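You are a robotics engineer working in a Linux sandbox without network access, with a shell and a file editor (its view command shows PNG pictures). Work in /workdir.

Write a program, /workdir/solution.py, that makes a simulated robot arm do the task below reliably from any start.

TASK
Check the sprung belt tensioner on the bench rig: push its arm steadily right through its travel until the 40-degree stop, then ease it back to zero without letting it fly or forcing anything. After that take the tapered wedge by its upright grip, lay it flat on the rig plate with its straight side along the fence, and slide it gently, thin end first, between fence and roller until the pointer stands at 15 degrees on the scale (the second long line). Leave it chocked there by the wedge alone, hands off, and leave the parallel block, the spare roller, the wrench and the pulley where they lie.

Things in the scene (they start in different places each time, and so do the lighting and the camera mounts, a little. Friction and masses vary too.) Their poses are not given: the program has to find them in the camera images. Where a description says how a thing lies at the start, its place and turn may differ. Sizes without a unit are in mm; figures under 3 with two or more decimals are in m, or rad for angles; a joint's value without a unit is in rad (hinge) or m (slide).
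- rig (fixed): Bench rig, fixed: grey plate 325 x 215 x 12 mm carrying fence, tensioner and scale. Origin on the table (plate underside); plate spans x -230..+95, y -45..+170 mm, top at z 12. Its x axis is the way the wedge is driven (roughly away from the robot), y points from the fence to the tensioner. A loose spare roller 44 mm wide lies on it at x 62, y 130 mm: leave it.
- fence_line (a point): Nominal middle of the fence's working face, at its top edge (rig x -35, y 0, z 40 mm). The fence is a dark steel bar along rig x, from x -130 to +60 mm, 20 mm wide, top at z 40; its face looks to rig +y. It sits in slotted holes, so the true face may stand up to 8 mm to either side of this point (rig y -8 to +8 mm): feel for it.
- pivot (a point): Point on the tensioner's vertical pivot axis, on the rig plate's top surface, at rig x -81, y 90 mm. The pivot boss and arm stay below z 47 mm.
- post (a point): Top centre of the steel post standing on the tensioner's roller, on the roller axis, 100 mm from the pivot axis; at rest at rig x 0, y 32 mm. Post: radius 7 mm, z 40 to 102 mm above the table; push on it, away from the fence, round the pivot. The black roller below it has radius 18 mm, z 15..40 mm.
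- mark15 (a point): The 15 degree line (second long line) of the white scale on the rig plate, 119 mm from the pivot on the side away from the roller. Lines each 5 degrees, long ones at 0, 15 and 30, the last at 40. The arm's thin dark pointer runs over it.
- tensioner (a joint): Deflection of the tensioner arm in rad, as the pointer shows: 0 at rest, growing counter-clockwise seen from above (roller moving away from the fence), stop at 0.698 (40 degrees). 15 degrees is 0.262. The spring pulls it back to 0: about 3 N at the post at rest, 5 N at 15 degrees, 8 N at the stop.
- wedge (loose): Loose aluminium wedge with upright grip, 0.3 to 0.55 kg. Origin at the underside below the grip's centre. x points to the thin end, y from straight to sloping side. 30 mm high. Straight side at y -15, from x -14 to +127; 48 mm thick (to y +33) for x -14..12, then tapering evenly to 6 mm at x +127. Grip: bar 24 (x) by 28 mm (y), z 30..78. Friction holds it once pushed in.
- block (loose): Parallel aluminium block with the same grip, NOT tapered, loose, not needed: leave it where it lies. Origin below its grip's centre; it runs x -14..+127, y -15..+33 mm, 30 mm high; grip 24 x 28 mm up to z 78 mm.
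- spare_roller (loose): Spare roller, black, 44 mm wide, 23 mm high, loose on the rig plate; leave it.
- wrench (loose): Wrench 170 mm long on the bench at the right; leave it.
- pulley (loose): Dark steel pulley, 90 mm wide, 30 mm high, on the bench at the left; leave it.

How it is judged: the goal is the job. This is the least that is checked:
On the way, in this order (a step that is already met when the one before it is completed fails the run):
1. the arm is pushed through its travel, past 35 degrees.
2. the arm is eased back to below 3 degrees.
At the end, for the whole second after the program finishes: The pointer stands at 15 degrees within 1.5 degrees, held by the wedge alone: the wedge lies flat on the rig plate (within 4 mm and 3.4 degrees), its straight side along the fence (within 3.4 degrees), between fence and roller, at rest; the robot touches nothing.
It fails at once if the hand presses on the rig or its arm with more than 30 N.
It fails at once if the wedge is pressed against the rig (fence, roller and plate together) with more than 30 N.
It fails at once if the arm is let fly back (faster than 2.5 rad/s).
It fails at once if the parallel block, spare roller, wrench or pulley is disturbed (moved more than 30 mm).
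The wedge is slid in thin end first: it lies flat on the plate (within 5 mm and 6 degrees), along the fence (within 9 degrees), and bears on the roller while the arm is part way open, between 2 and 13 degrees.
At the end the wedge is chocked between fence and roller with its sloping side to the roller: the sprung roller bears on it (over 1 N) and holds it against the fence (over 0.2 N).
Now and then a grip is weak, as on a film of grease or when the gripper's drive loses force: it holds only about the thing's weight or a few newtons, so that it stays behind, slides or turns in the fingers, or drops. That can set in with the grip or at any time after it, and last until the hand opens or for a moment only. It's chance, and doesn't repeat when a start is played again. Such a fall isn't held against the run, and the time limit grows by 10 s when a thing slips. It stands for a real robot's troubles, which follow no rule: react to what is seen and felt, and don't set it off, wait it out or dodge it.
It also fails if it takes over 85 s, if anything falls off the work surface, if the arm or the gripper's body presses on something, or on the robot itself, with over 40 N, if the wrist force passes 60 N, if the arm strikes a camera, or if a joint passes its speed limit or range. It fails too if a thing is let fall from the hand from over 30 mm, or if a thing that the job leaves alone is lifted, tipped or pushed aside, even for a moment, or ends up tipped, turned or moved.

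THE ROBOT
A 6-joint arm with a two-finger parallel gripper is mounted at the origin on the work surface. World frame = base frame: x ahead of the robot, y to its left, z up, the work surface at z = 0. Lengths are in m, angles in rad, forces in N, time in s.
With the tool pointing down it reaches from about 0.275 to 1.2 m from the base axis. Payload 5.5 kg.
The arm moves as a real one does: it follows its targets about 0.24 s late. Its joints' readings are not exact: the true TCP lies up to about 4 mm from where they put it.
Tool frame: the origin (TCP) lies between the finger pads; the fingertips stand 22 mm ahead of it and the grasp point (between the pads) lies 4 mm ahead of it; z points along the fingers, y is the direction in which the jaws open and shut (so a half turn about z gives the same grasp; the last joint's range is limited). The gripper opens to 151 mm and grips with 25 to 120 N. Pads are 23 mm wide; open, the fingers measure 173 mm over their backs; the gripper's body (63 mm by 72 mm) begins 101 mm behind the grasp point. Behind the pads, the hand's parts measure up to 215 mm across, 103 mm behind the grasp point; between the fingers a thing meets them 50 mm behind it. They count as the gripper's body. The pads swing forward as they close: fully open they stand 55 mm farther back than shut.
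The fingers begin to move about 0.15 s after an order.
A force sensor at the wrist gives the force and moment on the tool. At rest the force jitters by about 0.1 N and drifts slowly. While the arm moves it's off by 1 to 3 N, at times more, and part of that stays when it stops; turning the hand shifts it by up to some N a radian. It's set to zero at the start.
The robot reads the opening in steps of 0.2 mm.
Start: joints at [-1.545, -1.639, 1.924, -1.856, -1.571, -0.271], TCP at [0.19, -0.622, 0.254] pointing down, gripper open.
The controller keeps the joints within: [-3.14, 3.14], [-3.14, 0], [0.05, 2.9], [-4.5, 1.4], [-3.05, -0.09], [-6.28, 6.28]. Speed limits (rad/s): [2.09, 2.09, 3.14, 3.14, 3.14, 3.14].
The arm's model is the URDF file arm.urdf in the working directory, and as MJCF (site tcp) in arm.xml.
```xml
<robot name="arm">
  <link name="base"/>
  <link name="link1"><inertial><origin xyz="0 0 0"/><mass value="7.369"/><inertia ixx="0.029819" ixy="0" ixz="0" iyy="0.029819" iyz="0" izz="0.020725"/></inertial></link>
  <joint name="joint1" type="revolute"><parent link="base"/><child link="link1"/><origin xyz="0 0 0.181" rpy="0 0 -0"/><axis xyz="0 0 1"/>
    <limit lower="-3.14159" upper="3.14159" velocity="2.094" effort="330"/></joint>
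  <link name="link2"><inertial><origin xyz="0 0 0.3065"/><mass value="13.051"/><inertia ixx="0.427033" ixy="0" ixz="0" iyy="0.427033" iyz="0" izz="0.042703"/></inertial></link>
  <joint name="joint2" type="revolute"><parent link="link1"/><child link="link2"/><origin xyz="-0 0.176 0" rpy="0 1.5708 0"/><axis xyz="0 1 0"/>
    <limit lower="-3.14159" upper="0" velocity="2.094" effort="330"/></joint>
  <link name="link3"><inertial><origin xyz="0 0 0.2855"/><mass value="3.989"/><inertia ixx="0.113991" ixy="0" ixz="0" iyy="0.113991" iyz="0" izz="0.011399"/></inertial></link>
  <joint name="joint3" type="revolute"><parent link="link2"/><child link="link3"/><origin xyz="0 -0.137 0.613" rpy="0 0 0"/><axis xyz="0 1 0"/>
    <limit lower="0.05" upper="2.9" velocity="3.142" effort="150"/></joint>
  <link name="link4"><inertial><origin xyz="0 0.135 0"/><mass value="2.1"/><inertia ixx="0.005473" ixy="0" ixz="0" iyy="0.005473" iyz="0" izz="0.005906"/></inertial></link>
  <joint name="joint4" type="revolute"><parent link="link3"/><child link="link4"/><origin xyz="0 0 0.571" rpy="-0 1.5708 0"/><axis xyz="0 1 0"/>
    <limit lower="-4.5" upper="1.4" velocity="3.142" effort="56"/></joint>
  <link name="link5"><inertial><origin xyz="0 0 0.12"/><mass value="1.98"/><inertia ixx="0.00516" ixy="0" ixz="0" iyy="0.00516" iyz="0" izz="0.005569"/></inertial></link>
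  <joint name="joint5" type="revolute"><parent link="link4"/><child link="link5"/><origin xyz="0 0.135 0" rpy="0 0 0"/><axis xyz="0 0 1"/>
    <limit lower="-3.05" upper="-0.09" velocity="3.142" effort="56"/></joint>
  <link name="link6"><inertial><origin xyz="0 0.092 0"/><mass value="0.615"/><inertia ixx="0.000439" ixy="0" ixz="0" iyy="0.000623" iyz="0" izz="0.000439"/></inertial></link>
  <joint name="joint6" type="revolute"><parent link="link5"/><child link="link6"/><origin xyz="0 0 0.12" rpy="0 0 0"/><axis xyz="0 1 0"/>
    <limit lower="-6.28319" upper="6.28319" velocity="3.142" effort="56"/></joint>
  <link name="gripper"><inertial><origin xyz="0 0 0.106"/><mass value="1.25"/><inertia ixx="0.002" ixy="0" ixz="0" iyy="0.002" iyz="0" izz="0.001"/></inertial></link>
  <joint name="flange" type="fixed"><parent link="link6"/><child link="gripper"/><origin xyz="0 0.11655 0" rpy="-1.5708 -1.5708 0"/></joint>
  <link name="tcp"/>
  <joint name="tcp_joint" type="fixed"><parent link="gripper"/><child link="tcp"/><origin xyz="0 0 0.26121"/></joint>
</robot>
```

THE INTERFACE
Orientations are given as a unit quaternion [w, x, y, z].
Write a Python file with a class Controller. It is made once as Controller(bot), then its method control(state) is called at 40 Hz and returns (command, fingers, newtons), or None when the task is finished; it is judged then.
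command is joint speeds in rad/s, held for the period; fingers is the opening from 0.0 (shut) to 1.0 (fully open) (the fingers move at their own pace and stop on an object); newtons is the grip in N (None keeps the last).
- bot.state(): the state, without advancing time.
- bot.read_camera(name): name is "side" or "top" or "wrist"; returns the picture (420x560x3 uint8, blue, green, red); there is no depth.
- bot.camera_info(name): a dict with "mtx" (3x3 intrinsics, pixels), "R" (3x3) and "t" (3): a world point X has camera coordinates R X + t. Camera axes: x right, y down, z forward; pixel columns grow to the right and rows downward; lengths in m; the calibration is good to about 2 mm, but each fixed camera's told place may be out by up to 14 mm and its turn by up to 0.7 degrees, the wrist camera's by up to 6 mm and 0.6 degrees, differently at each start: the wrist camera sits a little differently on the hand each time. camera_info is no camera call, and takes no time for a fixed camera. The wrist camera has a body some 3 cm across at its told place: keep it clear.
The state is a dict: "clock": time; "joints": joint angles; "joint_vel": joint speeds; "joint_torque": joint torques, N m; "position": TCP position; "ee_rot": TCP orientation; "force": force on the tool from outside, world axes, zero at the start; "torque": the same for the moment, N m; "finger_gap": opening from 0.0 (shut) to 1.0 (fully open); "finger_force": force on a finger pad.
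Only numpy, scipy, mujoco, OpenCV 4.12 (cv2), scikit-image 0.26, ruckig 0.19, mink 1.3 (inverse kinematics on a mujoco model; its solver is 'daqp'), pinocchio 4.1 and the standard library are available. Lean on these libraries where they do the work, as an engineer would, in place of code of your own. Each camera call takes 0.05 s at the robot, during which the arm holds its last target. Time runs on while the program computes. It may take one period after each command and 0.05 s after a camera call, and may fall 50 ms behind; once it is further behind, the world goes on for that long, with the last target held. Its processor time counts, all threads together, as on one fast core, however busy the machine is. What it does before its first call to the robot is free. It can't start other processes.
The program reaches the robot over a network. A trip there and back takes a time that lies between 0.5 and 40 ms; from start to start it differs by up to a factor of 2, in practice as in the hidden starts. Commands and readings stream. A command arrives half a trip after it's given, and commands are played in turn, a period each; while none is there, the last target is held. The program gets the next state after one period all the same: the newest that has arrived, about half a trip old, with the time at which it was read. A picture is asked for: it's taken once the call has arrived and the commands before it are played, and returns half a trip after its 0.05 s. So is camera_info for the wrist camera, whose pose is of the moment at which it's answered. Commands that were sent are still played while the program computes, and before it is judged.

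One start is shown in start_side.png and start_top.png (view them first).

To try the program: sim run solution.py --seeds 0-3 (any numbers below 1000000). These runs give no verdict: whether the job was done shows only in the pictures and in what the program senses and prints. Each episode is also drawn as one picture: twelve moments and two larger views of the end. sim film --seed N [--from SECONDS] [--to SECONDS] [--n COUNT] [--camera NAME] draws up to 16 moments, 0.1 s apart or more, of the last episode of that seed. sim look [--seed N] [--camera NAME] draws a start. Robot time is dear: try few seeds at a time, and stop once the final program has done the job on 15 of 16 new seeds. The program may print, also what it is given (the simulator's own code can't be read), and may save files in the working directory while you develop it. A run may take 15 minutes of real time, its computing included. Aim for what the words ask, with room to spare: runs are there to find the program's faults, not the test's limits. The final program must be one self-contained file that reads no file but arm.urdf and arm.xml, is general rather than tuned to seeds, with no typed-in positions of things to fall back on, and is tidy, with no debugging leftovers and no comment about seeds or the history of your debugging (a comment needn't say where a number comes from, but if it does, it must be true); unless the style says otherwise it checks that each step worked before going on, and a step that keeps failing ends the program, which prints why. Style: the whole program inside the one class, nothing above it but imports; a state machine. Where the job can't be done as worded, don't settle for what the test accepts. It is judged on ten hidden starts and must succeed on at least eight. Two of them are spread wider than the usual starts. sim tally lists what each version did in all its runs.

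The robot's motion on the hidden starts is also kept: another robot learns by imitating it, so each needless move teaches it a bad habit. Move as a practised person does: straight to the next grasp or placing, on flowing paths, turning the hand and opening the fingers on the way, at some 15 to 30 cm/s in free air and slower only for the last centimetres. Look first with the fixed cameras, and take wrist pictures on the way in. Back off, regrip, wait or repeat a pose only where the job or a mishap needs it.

View /workdir/start_side.png

View /workdir/start_top.png

```bash
cd /workdir; ls -la; cat arm.xml; sim --help; nproc
```

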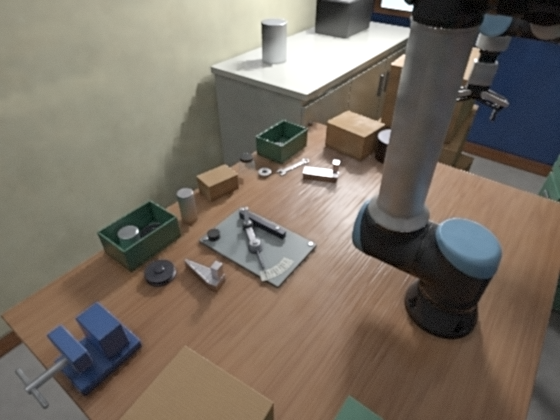

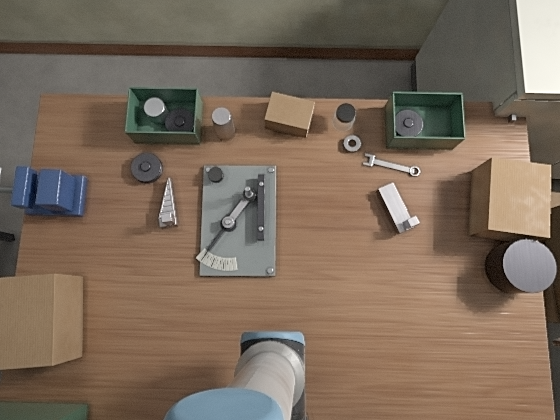

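```text
total 640
drwxr-xr-x  3 agent agent   4096 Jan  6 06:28 .
drwxr-xr-x 23 root  root    4096 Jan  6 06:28 ..
-rw-r--r--  1 agent agent   2863 Jan  1  1970 arm.urdf
-rw-r--r--  1 agent agent   1917 Jan  1  1970 arm.xml
drwxr-xr-x  2 agent agent   4096 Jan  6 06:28 pics
-rw-r--r--  1 agent agent 312286 Jan  1  1970 start_side.png
-rw-r--r--  1 agent agent 316481 Jan  1  1970 start_top.png
<mujoco model="arm">
  <compiler angle="radian" eulerseq="XYZ"/>
  <worldbody>
    <body name="link1" pos="0 0 0.181" euler="0 0 -0">
      <joint name="joint1" axis="0 0 1" range="-3.14159 3.14159" armature="7.42"/>
      <inertial pos="0 0 0" mass="7.369" fullinertia="0.029819 0.029819 0.020725 0 0 0"/>
      <body name="link2" pos="-0 0.176 0" euler="0 1.5708 0">
        <joint name="joint2" axis="0 1 0" range="-3.14159 0" armature="7.43"/>
        <inertial pos="0 0 0.3065" mass="13.051" fullinertia="0.427033 0.427033 0.042703 0 0 0"/>
        <body name="link3" pos="0 -0.137 0.613" euler="0 0 0">
          <joint name="joint3" axis="0 1 0" range="0.05 2.9" armature="2.79"/>
          <inertial pos="0 0 0.2855" mass="3.989" fullinertia="0.113991 0.113991 0.011399 0 0 0"/>
          <body name="link4" pos="0 0 0.571" euler="-0 1.5708 0">
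            <joint name="joint4" axis="0 1 0" range="-4.5 1.4" armature="0.85"/>
            <inertial pos="0 0.135 0" mass="2.1" fullinertia="0.005473 0.005473 0.005906 0 0 0"/>
            <body name="link5" pos="0 0.135 0" euler="0 0 0">
              <joint name="joint5" axis="0 0 1" range="-3.05 -0.09" armature="0.842"/>
              <inertial pos="0 0 0.12" mass="1.98" fullinertia="0.00516 0.00516 0.005569 0 0 0"/>
              <body name="link6" pos="0 0 0.12" euler="0 0 0">
                <joint name="joint6" axis="0 1 0" range="-6.28319 6.28319" armature="0.833"/>
                <inertial pos="0 0.092 0" mass="0.615" fullinertia="0.000439 0.000623 0.000439 0 0 0"/>
                <body name="gripper" pos="0 0.11655 0" euler="-1.5708 -1.5708 0">
                  <inertial pos="0 0 0.106" mass="1.25" diaginertia="0.002 0.002 0.001"/>
                  <site name="tcp" pos="0 0 0.26121"/>
                </body>
              </body>
            </body>
          </body>
        </body>
      </body>
    </body>
  </worldbody>
</mujoco>usage: sim [-h] {run,look,film,tally} ...

positional arguments:
  {run,look,film,tally}

options:
  -h, --help            show this help message and exit
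4
```

```bash
cd /workdir; sim run --help; sim look --help; sim film --help; sim tally; ls pics; for s in 0 1 2 3 4 5; do sim look --seed $s --camera top; done; python3 -c "import cv2,mujoco;print(cv2.__version__,mujoco.__version__)"
```

```text
usage: sim run [-h] [--seeds SEEDS] [--film] program

positional arguments:
  program

options:
  -h, --help     show this help message and exit
  --seeds SEEDS
  --film
usage: sim look [-h] [--seed SEED] [--camera CAMERA]

options:
  -h, --help       show this help message and exit
  --seed SEED
  --camera CAMERA
usage: sim film [-h] [--seed SEED] [--from START] [--to STOP] [--n N]
                [--camera CAMERA]

options:
  -h, --help       show this help message and exit
  --seed SEED
  --from START
  --to STOP
  --n N
  --camera CAMERA
no runs yet
picture: /workdir/pics/look_1.png
picture: /workdir/pics/look_2.png
picture: /workdir/pics/look_3.png
picture: /workdir/pics/look_4.png
picture: /workdir/pics/look_5.png
picture: /workdir/pics/look_6.png
4.12.0 3.10.0
```

```bash
cd /workdir; python3 -c "
import cv2,numpy as np
ims=[cv2.imread(f'pics/look_{i}.png') for i in range(1,7)]
print(ims[0].shape)
cv2.imwrite('/tmp/m.png',np.vstack([np.hstack(ims[:3]),np.hstack(ims[3:])]))"; sim look --seed 0 --camera wrist
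```

View /tmp/m.png

View /workdir/pics/look_7.png

```text
(420, 560, 3)
picture: /workdir/pics/look_7.png
```

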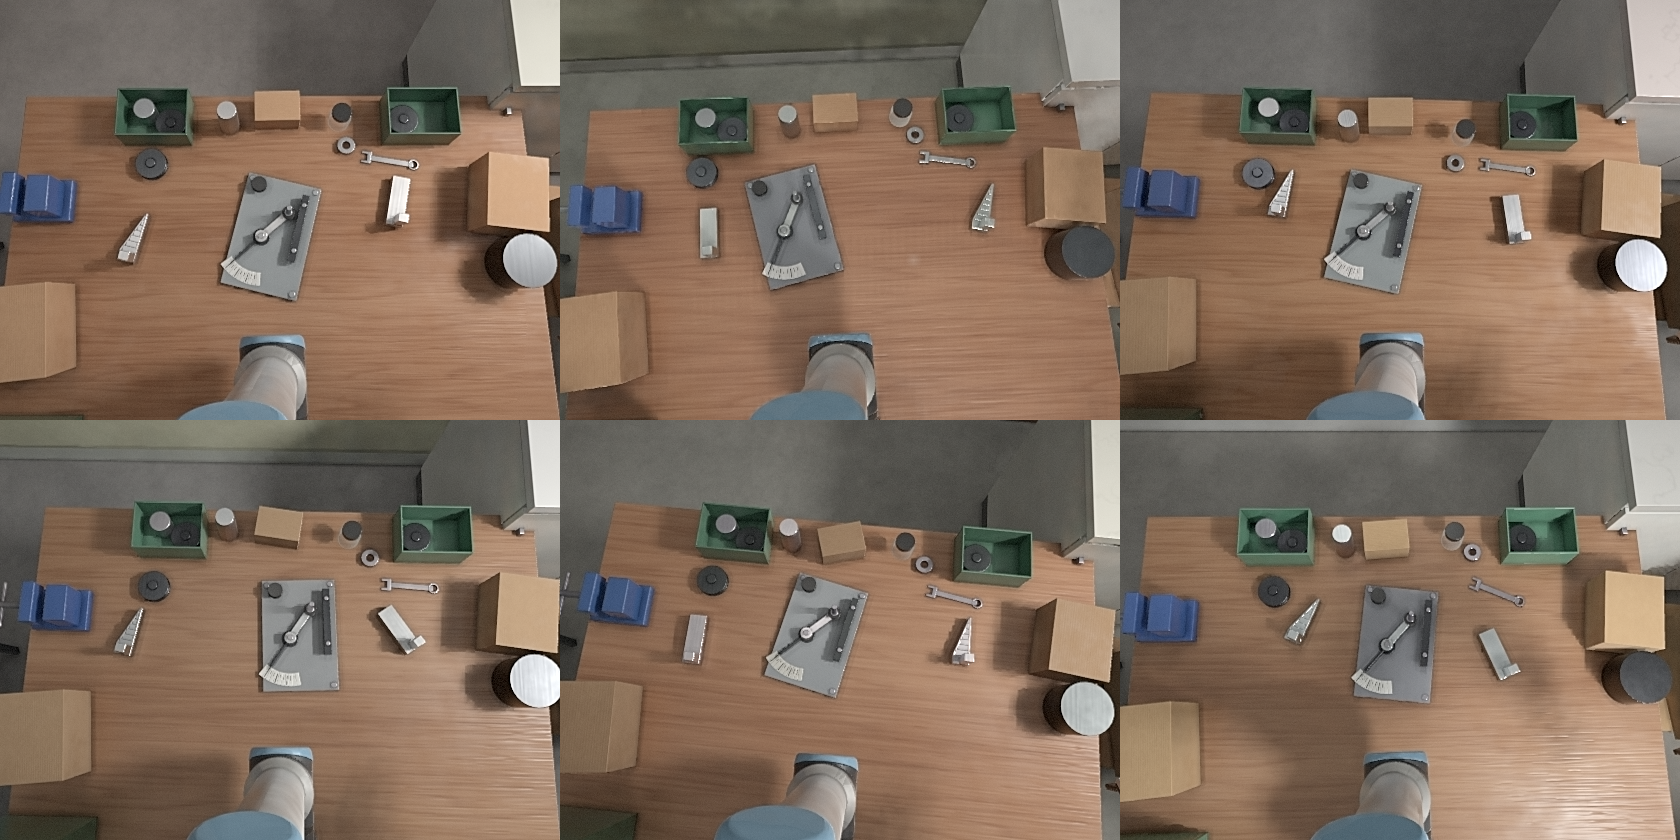

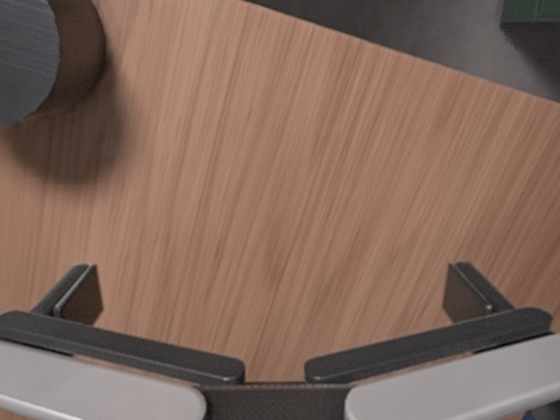

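```bash
cd /workdir; mkdir -p dev data; cat > dev/probe0.py <<'E'
import numpy as np, pickle, time, os
class Controller:
    def __init__(s,bot):
        s.bot=bot; s.n=0
    def control(s,st):
        b=s.bot
        d={'st':st}
        for c in('top','side','wrist'):
            d[c]=(b.read_camera(c),b.camera_info(c))
        k=len([f for f in os.listdir('/workdir/data') if f.startswith('p0_')])
        pickle.dump(d,open(f'/workdir/data/p0_{k}.pkl','wb'))
        np.set_printoptions(precision=4,suppress=True)
        if k==0: print(st)
        for c in('top','side','wrist'):
            i=d[c][1]; print(c,i['mtx'][0],i['mtx'][1],-np.array(i['R']).T@i['t'], np.array(i['R']).ravel())
        print(b.state()['clock'])
        return None
E
sim run dev/probe0.py --seeds 0-1; ls data
```

```text
seed 0: ran (1.45 s)
  peaks (forces smoothed over 0.04 s; joint_speed as a share of its limit): {'wrist_N': 0.04, 'joint_speed': 0.0}
  printed:
    top [427.8156   0.     272.6593] [  0.     427.8156 211.246 ] [0.3628 0.0072 1.2101] [-0.013  -0.9999  0.0011 -0.9813  0.0125 -0.192   0.192  -0.0035 -0.9814]
    side [370.0005   0.     278.2579] [  0.     370.0005 208.3422] [-0.0298  0.7481  0.8496] [-0.7653 -0.6435  0.0161 -0.4153  0.4745 -0.7761  0.4918 -0.6006 -0.6304]
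    wrist [427.8949   0.     273.1465] [  0.     427.8949 209.8987] [ 0.2151 -0.7103  0.4558] [-0.9561 -0.2931 -0.0004 -0.2759  0.8992  0.3395 -0.0992  0.3247 -0.9406]
    0.15
seed 1: ran (1.45 s)
  peaks (forces smoothed over 0.04 s; joint_speed as a share of its limit): {'wrist_N': 0.04, 'joint_speed': 0.0}
  printed:
    {'clock': 0.0, 'joints': array([-1.545 , -1.6387,  1.9242, -1.8563, -1.5708, -0.271 ]), 'joint_vel': array([-0.0005,  0.0007, -0.0034, -0.0004,  0.0032,  0.003 ]), 'joint_torque': array([  0.0162, -40.6021, -47.1222,  -4.5192,  -0.0015,   0.0137]), 'position': array([ 0.1901, -0.6216,  0.254 ]), 'ee_rot': array([ 0.    ,  0.8039, -0.5948, -0.    ]), 'force': array([0., 0., 0.]), 'torque': array([0.012 , 0.008 , 0.0045]), 'finger_force': 0.0, 'finger_gap': 1.0000596816976128}
    top [427.8156   0.     272.6593] [  0.     427.8156 211.246 ] [0.3354 0.0207 1.2248] [-0.0412 -0.999  -0.0145 -0.9788  0.0433 -0.2003  0.2007  0.0059 -0.9796]
    side [370.0005   0.     278.2579] [  0.     370.0005 208.3422] [-0.0301  0.7616  0.8649] [-0.7856 -0.6185 -0.0142 -0.3825  0.5036 -0.7747  0.4863 -0.6032 -0.6322]
    wrist [427.8949   0.     273.1465] [  0.     427.8949 209.8987] [ 0.2151 -0.7103  0.4558] [-0.9561 -0.2931 -0.0004 -0.2759  0.8992  0.3395 -0.0992  0.3247 -0.9406]
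    0.15
2 run
p0_0.pkl
p0_1.pkl
```

```bash
cd /workdir; mkdir -p data/look; for i in 1 2 3 4 5 6; do cp pics/look_$i.png data/look/top_$((i-1)).png; done; for s in $(seq 6 29); do p=$(sim look --seed $s --camera top | awk '{print $2}'); mv $p data/look/top_$s.png; done; python3 -c "
import cv2,numpy as np
ims=[cv2.imread(f'data/look/top_{i}.png')[120:330,60:480] for i in range(6,30)]
cv2.imwrite('/tmp/m.png',np.vstack([np.hstack(ims[i*4:i*4+4]) for i in range(6)]))
a=cv2.imread('data/look/top_0.png')[140:310,100:430]
cv2.imwrite('/tmp/z.png',cv2.resize(a,None,fx=4,fy=4,interpolation=cv2.INTER_CUBIC))"; sim tally
```

View /tmp/m.png

View /tmp/z.png

```text
version 1, dev/probe0.py: 2 runs, on seeds 0-1; peak wrist force 0 N, highest fall 0 mm, largest shift of a thing to be left alone 0 mm
The program as it stands hasn't run.
```

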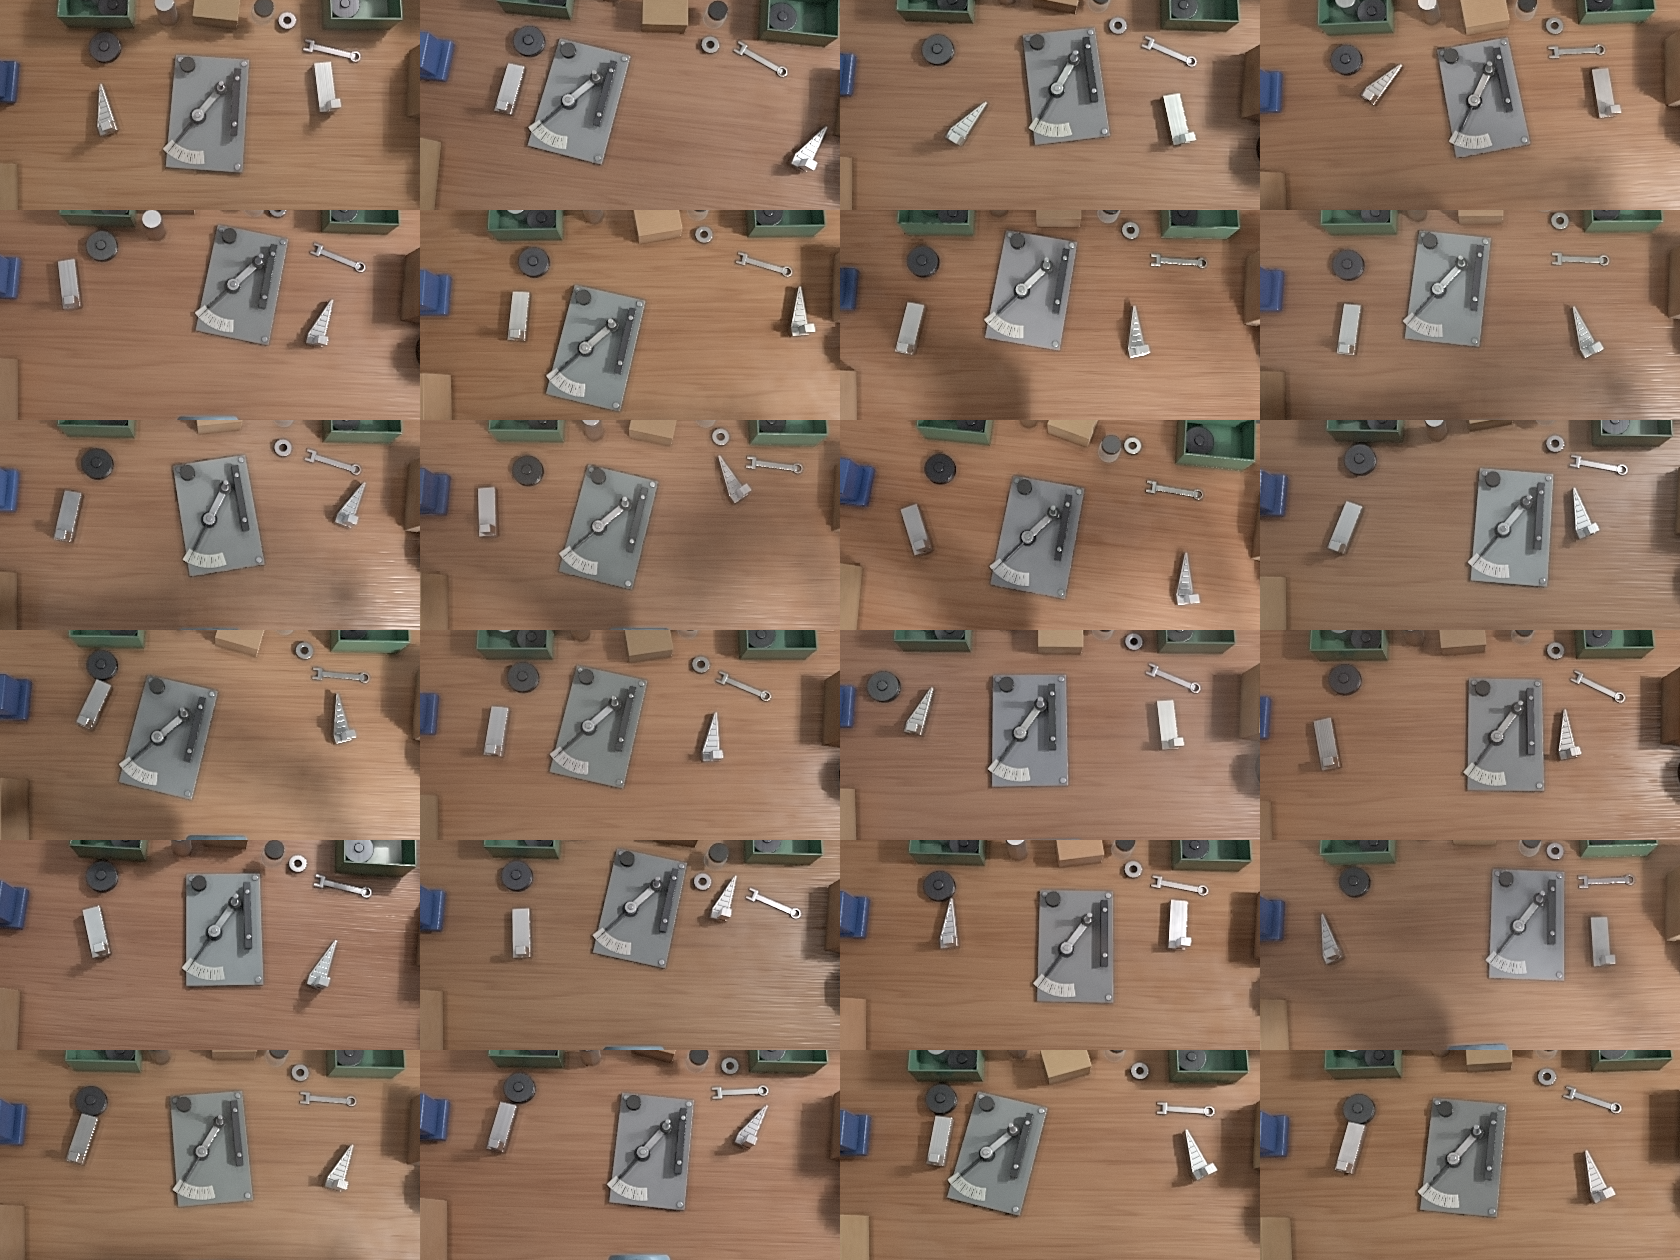

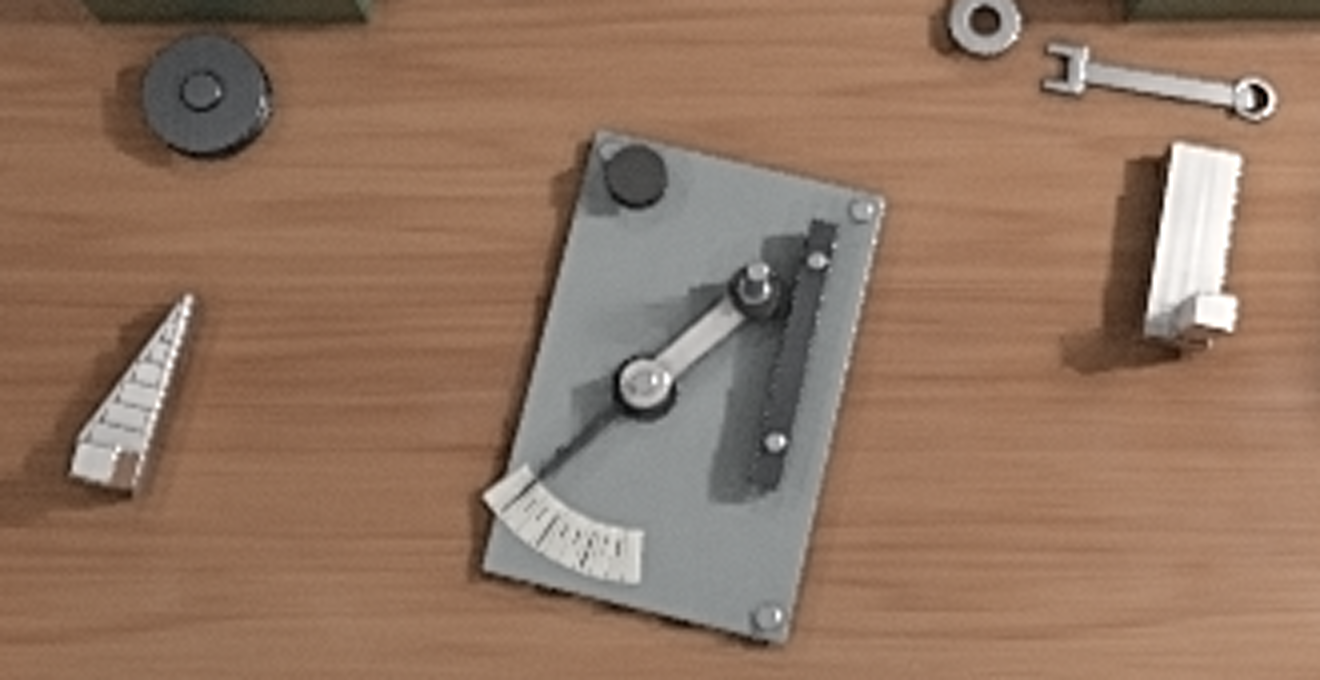

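```bash
cd /workdir; cat > dev/coarse.py <<'E'
import numpy as np, cv2, pickle, time
PLATE=np.array([[-.23,-.045],[.095,-.045],[.095,.17],[-.23,.17]])
WEDGE=np.array([[-.014,-.015],[.127,-.015],[.127,-.009],[.012,.033],[-.014,.033]])
def rot2(a): return np.array([[np.cos(a),-np.sin(a)],[np.sin(a),np.cos(a)]])
def project(cam,X):
    p=(X@cam['R'].T+cam['t'])@cam['mtx'].T
    return p[:,:2]/p[:,2:]
def greyness(img):
    f=cv2.GaussianBlur(img,(0,0),.6).astype(np.float32)
    b,g,r=cv2.split(f)
    warm=(r-b)/(r+b+8)
    wood=np.median(warm[warm>.1])
    return np.clip(1.6-2*np.abs(warm)/wood,0,1)
def plan(img,cam,z,x0,y0,nx,ny,res):
    H=cam['mtx']@np.c_[cam['R'][:,0]*res,cam['R'][:,1]*res,cam['R']@[x0,y0,z]+cam['t']]
    return cv2.warpPerspective(img,H,(nx,ny),flags=cv2.INTER_LINEAR|cv2.WARP_INVERSE_MAP)
def search(m,poly,yaws,res,ring):
    best=(-9,)
    c=poly.mean(0); n=int((np.linalg.norm(poly-c,axis=1).max()+ring)/res)+2
    for a in yaws:
        k=np.zeros((2*n+1,2*n+1),np.uint8)
        cv2.fillPoly(k,[np.round((((poly-c)@rot2(a).T)/res+n)*16).astype(np.int32)],1,shift=4)
        w=int(round(ring/res))*2+1
        o=cv2.dilate(k,cv2.getStructuringElement(cv2.MORPH_ELLIPSE,(w,w)))-k
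        s=cv2.filter2D(m,-1,(k/k.sum()-o/o.sum()).astype(np.float32),borderType=cv2.BORDER_CONSTANT)
        _,v,_,l=cv2.minMaxLoc(s)
        if v>best[0]: best=(v,np.array(l)*res-rot2(a)@c,a)
    return best
if __name__=='__main__':
    cam=pickle.load(open('data/p0_0.pkl','rb'))['top'][1]; cam={k:np.array(v) for k,v in cam.items()}
    out=[]
    for i in range(30):
        img=cv2.imread(f'data/look/top_{i}.png'); t=time.process_time()
        g=greyness(img); o=np.array([.3,-.65])
        r=search(plan(g,cam,.012,*o,110,216,.006),PLATE,np.radians(np.arange(-45,46,3)),.006,.018)
        m=plan(g,cam,.03,*o,165,325,.004)
        cv2.fillPoly(m,[np.int32((PLATE@rot2(r[2]).T+r[1])/.004)],0)
        w=search(m,WEDGE,np.radians(np.arange(-90,91,6)),.004,.012)
        print(i,round(r[0],2),r[1]+o,np.degrees(r[2]),round(w[0],2),w[1]+o,np.degrees(w[2]),time.process_time()-t)
        for p,b,z in((PLATE,r,.012),(WEDGE,w,.03)):
            X=np.c_[p@rot2(b[2]).T+b[1]+o,np.full(len(p),z)]
            cv2.polylines(img,[np.int32(project(cam,X)*16)],True,(0,255,0),1,cv2.LINE_AA,4)
        out.append(img[120:330,80:480])
    cv2.imwrite('/tmp/m.png',np.vstack([np.hstack(out[i*5:i*5+5]) for i in range(6)]))
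E
python3 dev/coarse.py
```

View /tmp/m.png

```text
0 0.89 [ 0.5650238  -0.04384065] -14.999999999999998 0.82 [0.47306102 0.4355735 ] -18.0 1.253389064
1 0.92 [0.63101944 0.10089981] 12.000000000000002 0.8 [ 0.52431745 -0.3973854 ] -12.000000000000002 1.1748068040000001
2 0.91 [0.5830238  0.00415935] -14.999999999999998 0.86 [0.60031745 0.3506146 ] -12.000000000000002 1.0561187890000001
3 0.93 [ 0.6435 -0.1125] 0.0 0.81 [0.55231745 0.4426146 ] -12.000000000000002 1.061203045
4 0.93 [ 0.62261868 -0.00653861] -21.0 0.77 [ 0.4920963  -0.34239486] -6.000000000000001 1.299387265
5 0.92 [ 0.6125972  -0.05321329] -6.000000000000001 0.83 [0.57831886 0.30042752] -24.000000000000004 1.2042819919999994
6 0.93 [ 0.5885972  -0.02321329] -6.000000000000001 0.86 [0.4923984  0.32215509] 18.0 1.106219438
7 0.88 [0.61488275 0.10370032] -18.0 0.78 [ 0.35607719 -0.43487654] -29.999999999999996 1.0962593469999984
8 0.92 [ 0.67667849 -0.06688167] 3.0000000000000004 0.8 [0.45831675 0.30160989] -36.0 1.2221244559999995
9 0.92 [ 0.64366326 -0.05110195] 6.000000000000001 0.81 [0.57431675 0.31360989] -36.0 1.0909673190000007
10 0.92 [ 0.6850238  -0.13984065] -14.999999999999998 0.8 [ 0.45706102 -0.2604265 ] -18.0 1.0542426959999993
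11 0.92 [0.5050238  0.05815935] -14.999999999999998 0.77 [ 0.48122521 -0.44834597] 6.000000000000001 0.9583745229999998
12 0.94 [0.67703048 0.01283174] -12.000000000000002 0.84 [ 0.4305629  -0.21317859] 12.000000000000002 0.916732897000001
13 0.91 [0.68689181 0.02771015] -9.0 0.82 [ 0.43071161 -0.29829381] 24.000000000000004 0.8864921039999984
14 0.94 [ 0.64966326 -0.03910195] 6.000000000000001 0.79 [ 0.53831886 -0.35157248] -24.000000000000004 0.9509926859999993
15 0.93 [0.59088275 0.01970032] -18.0 0.79 [ 0.62147719 -0.28247654] 29.999999999999996 0.9453739819999996
16 0.92 [0.56903048 0.00083174] -12.000000000000002 0.78 [ 0.32122521 -0.33634597] 6.000000000000001 1.0155865750000004
17 0.91 [ 0.6005972  -0.15521329] -6.000000000000001 0.66 [ 0.5123984  -0.29384491] 18.0 1.0961731149999991
18 0.92 [0.5950238  0.07615935] -14.999999999999998 0.79 [ 0.5225629  -0.34517859] 12.000000000000002 1.1579656609999986
19 0.93 [0.6250238  0.04615935] -14.999999999999998 0.83 [ 0.4724 -0.1954] 0.0 1.1582763540000016
20 0.92 [0.6315 0.0315] 0.0 0.82 [0.58031745 0.4146146 ] -12.000000000000002 1.198624420999998
21 0.92 [ 0.6101365  -0.13394702] -3.0000000000000004 0.79 [ 0.48122521 -0.24034597] 6.000000000000001 1.272326966999998
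22 0.88 [ 0.6615 -0.0645] 0.0 0.78 [ 0.42106102 -0.2644265 ] -18.0 1.3159453600000006
23 0.93 [ 0.7030238  -0.07384065] -14.999999999999998 0.76 [ 0.62106102 -0.2324265 ] -18.0 1.1607668859999976
24 0.92 [ 0.6041365  -0.10394702] -3.0000000000000004 0.81 [0.56522521 0.31565403] 6.000000000000001 1.1529567699999994
25 0.92 [ 0.6605972  -0.19721329] -6.000000000000001 0.81 [0.53071161 0.42170619] 24.000000000000004 1.2299792840000023
26 0.94 [ 0.64067849 -0.02488167] 3.0000000000000004 0.79 [ 0.44106102 -0.3164265 ] -18.0 1.2796903539999995
27 0.94 [ 0.61489181 -0.09828985] -9.0 0.76 [ 0.56807719 -0.29487654] -29.999999999999996 1.2787275539999996
28 0.92 [0.60888275 0.10970032] -18.0 0.81 [ 0.47871161 -0.39429381] 24.000000000000004 1.295324296000004
29 0.91 [ 0.6065972  -0.01121329] -6.000000000000001 0.81 [ 0.41871161 -0.33029381] 24.000000000000004 1.3950506629999992
```

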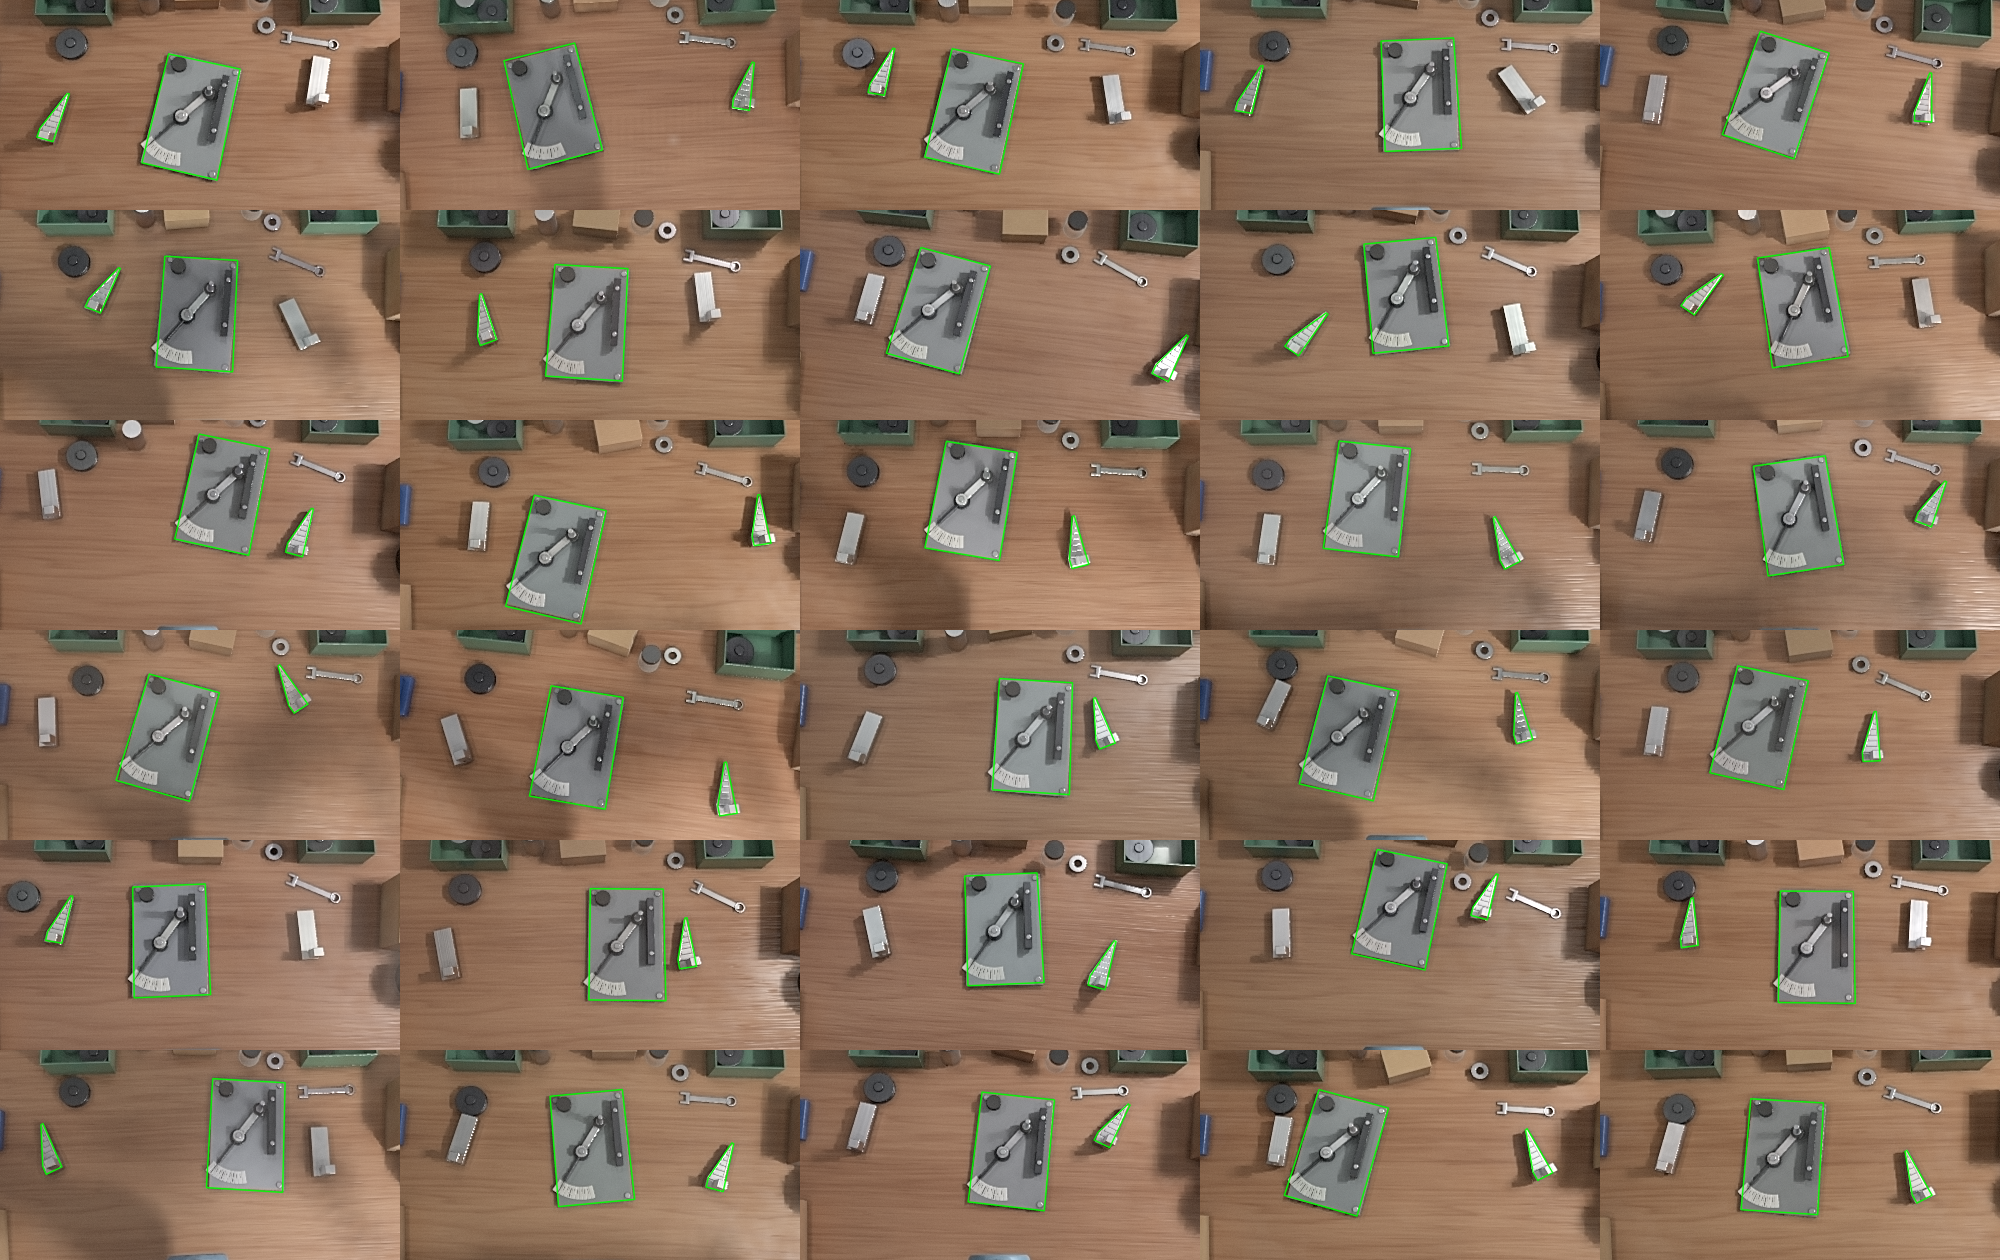

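```bash
cd /workdir; cat > dev/base.py <<'E'
import numpy as np, cv2, pickle, time, os, mujoco
from scipy.spatial.transform import Rotation as Ro
cv2.setNumThreads(1)
E
sed -n '2,/^if __name__/p' dev/coarse.py | head -n -1 >> dev/base.py
cat >> dev/base.py <<'E'
def down(a): return np.array([[np.cos(a),np.sin(a),0],[np.sin(a),-np.cos(a),0],[0,0,-1]])
class Base:
    def __init__(s,bot):
        s.bot=bot; s.m=mujoco.MjModel.from_xml_path('arm.xml'); s.d=mujoco.MjData(s.m)
        s.log=[]; s.pics=[]; s.g=None; s.fing=1.; s.N=60
    def fk(s,q):
        s.d.qpos[:]=q; mujoco.mj_kinematics(s.m,s.d); mujoco.mj_comPos(s.m,s.d)
        J=np.zeros((6,6)); mujoco.mj_jacSite(s.m,s.d,J[:3],J[3:],0)
        return s.d.site_xpos[0].copy(),s.d.site_xmat[0].reshape(3,3).copy(),J
    def control(s,st):
        s.st=st
        if s.g is None:
            s.q=np.array(st['joints']); p,R,_=s.fk(s.q); s.x=np.r_[p,np.arctan2(R[1,0],R[0,0])]; s.g=s.script()
        try: next(s.g)
        except StopIteration:
            k=len([f for f in os.listdir('/workdir/data') if f.startswith(s.tag)])
            pickle.dump(dict(log=s.log,pics=s.pics,rig=s.rig,wedge=s.wedge),open(f'/workdir/data/{s.tag}{k}.pkl','wb')); return None
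        q=s.q.copy()
        for _ in range(2):
            p,R,J=s.fk(q); q+=np.linalg.solve(J,np.r_[s.x[:3]-p,Ro.from_matrix(down(s.x[3])@R.T).as_rotvec()])
        v=(q-s.q)*40; s.q=q
        s.log.append((st,s.x.copy(),q,s.fing))
        return v,s.fing,s.N
    def move(s,x,T,snap=()):
        x0=s.x.copy(); n=int(T*40)
        for i in range(1,n+1):
            u=i/n; s.x=x0+(x-x0)*(10*u**3-15*u**4+6*u**5)
            if i in snap: s.snap()
            yield
    def wait(s,T):
        for _ in range(int(T*40)): yield
    def snap(s,c='wrist'):
        t0=s.bot.state()['clock']; im=s.bot.read_camera(c); s1=s.bot.state(); inf=s.bot.camera_info(c); s2=s.bot.state()
        s.pics.append(dict(c=c,im=im,info=inf,t0=t0,s1=s1,s2=s2,n=len(s.log)))
        return im,inf
    def look(s):
        img,cam=s.snap('top'); cam={k:np.array(v) for k,v in cam.items()}
        g=greyness(img); o=np.array([.3,-.65])
        r=search(plan(g,cam,.012,*o,110,216,.006),PLATE,np.radians(np.arange(-30,31,3)),.006,.018)
        m=plan(g,cam,.03,*o,165,325,.004)
        cv2.fillPoly(m,[np.int32((PLATE@rot2(r[2]).T+r[1])/.004)],0)
        w=search(m,WEDGE,np.radians(np.arange(-48,49,6)),.004,.012)
        s.rig=np.r_[r[1]+o,r[2]]; s.wedge=np.r_[w[1]+o,w[2]]; print(s.rig,s.wedge)
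    def at(s,f,x,y,z,a): return np.r_[f[:2]+rot2(f[2])@[x,y],z,f[2]+np.radians(a)]
E
cat dev/base.py - > dev/probe1.py <<'E'
class Controller(Base):
    tag='p1_'
    def script(s):
        s.look(); s.snap(); s.fing=0.
        yield from s.move(s.at(s.rig,-.06,-.03,.25,54),3.5,(100,115,130)); yield from s.wait(.6); s.snap()
        yield from s.move(s.at(s.rig,-.025,-.003,.15,54),1.2,(24,)); yield from s.wait(.6); s.snap(); s.snap('side')
        s.fing=.3
        yield from s.move(s.at(s.rig,-.15,.025,.135,90),1.5); yield from s.wait(.6); s.snap()
        yield from s.move(s.at(s.rig,-.035,.015,.135,90),1.5); yield from s.wait(.6); s.snap()
        s.fing=.4
        yield from s.move(s.at(s.wedge,0,0,.2,90),2.2); yield from s.wait(.6); s.snap()
        yield from s.move(s.at(s.wedge,0,0,.12,90),1); yield from s.wait(.6); s.snap()
E
sim run dev/probe1.py --seeds 0-0
```

```text
seed 0: ran (16.69 s, 0.22 s of it while the program computed)
  peaks (forces smoothed over 0.04 s; joint_speed as a share of its limit): {'wrist_N': 1.4, 'joint_speed': 0.34}
  printed:
    [ 0.5770238  -0.07384065 -0.26179939] [ 0.47631745  0.3946146  -0.20943951]
seed 0 drawn, picture: /workdir/pics/film_3_0.png
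1 run
```

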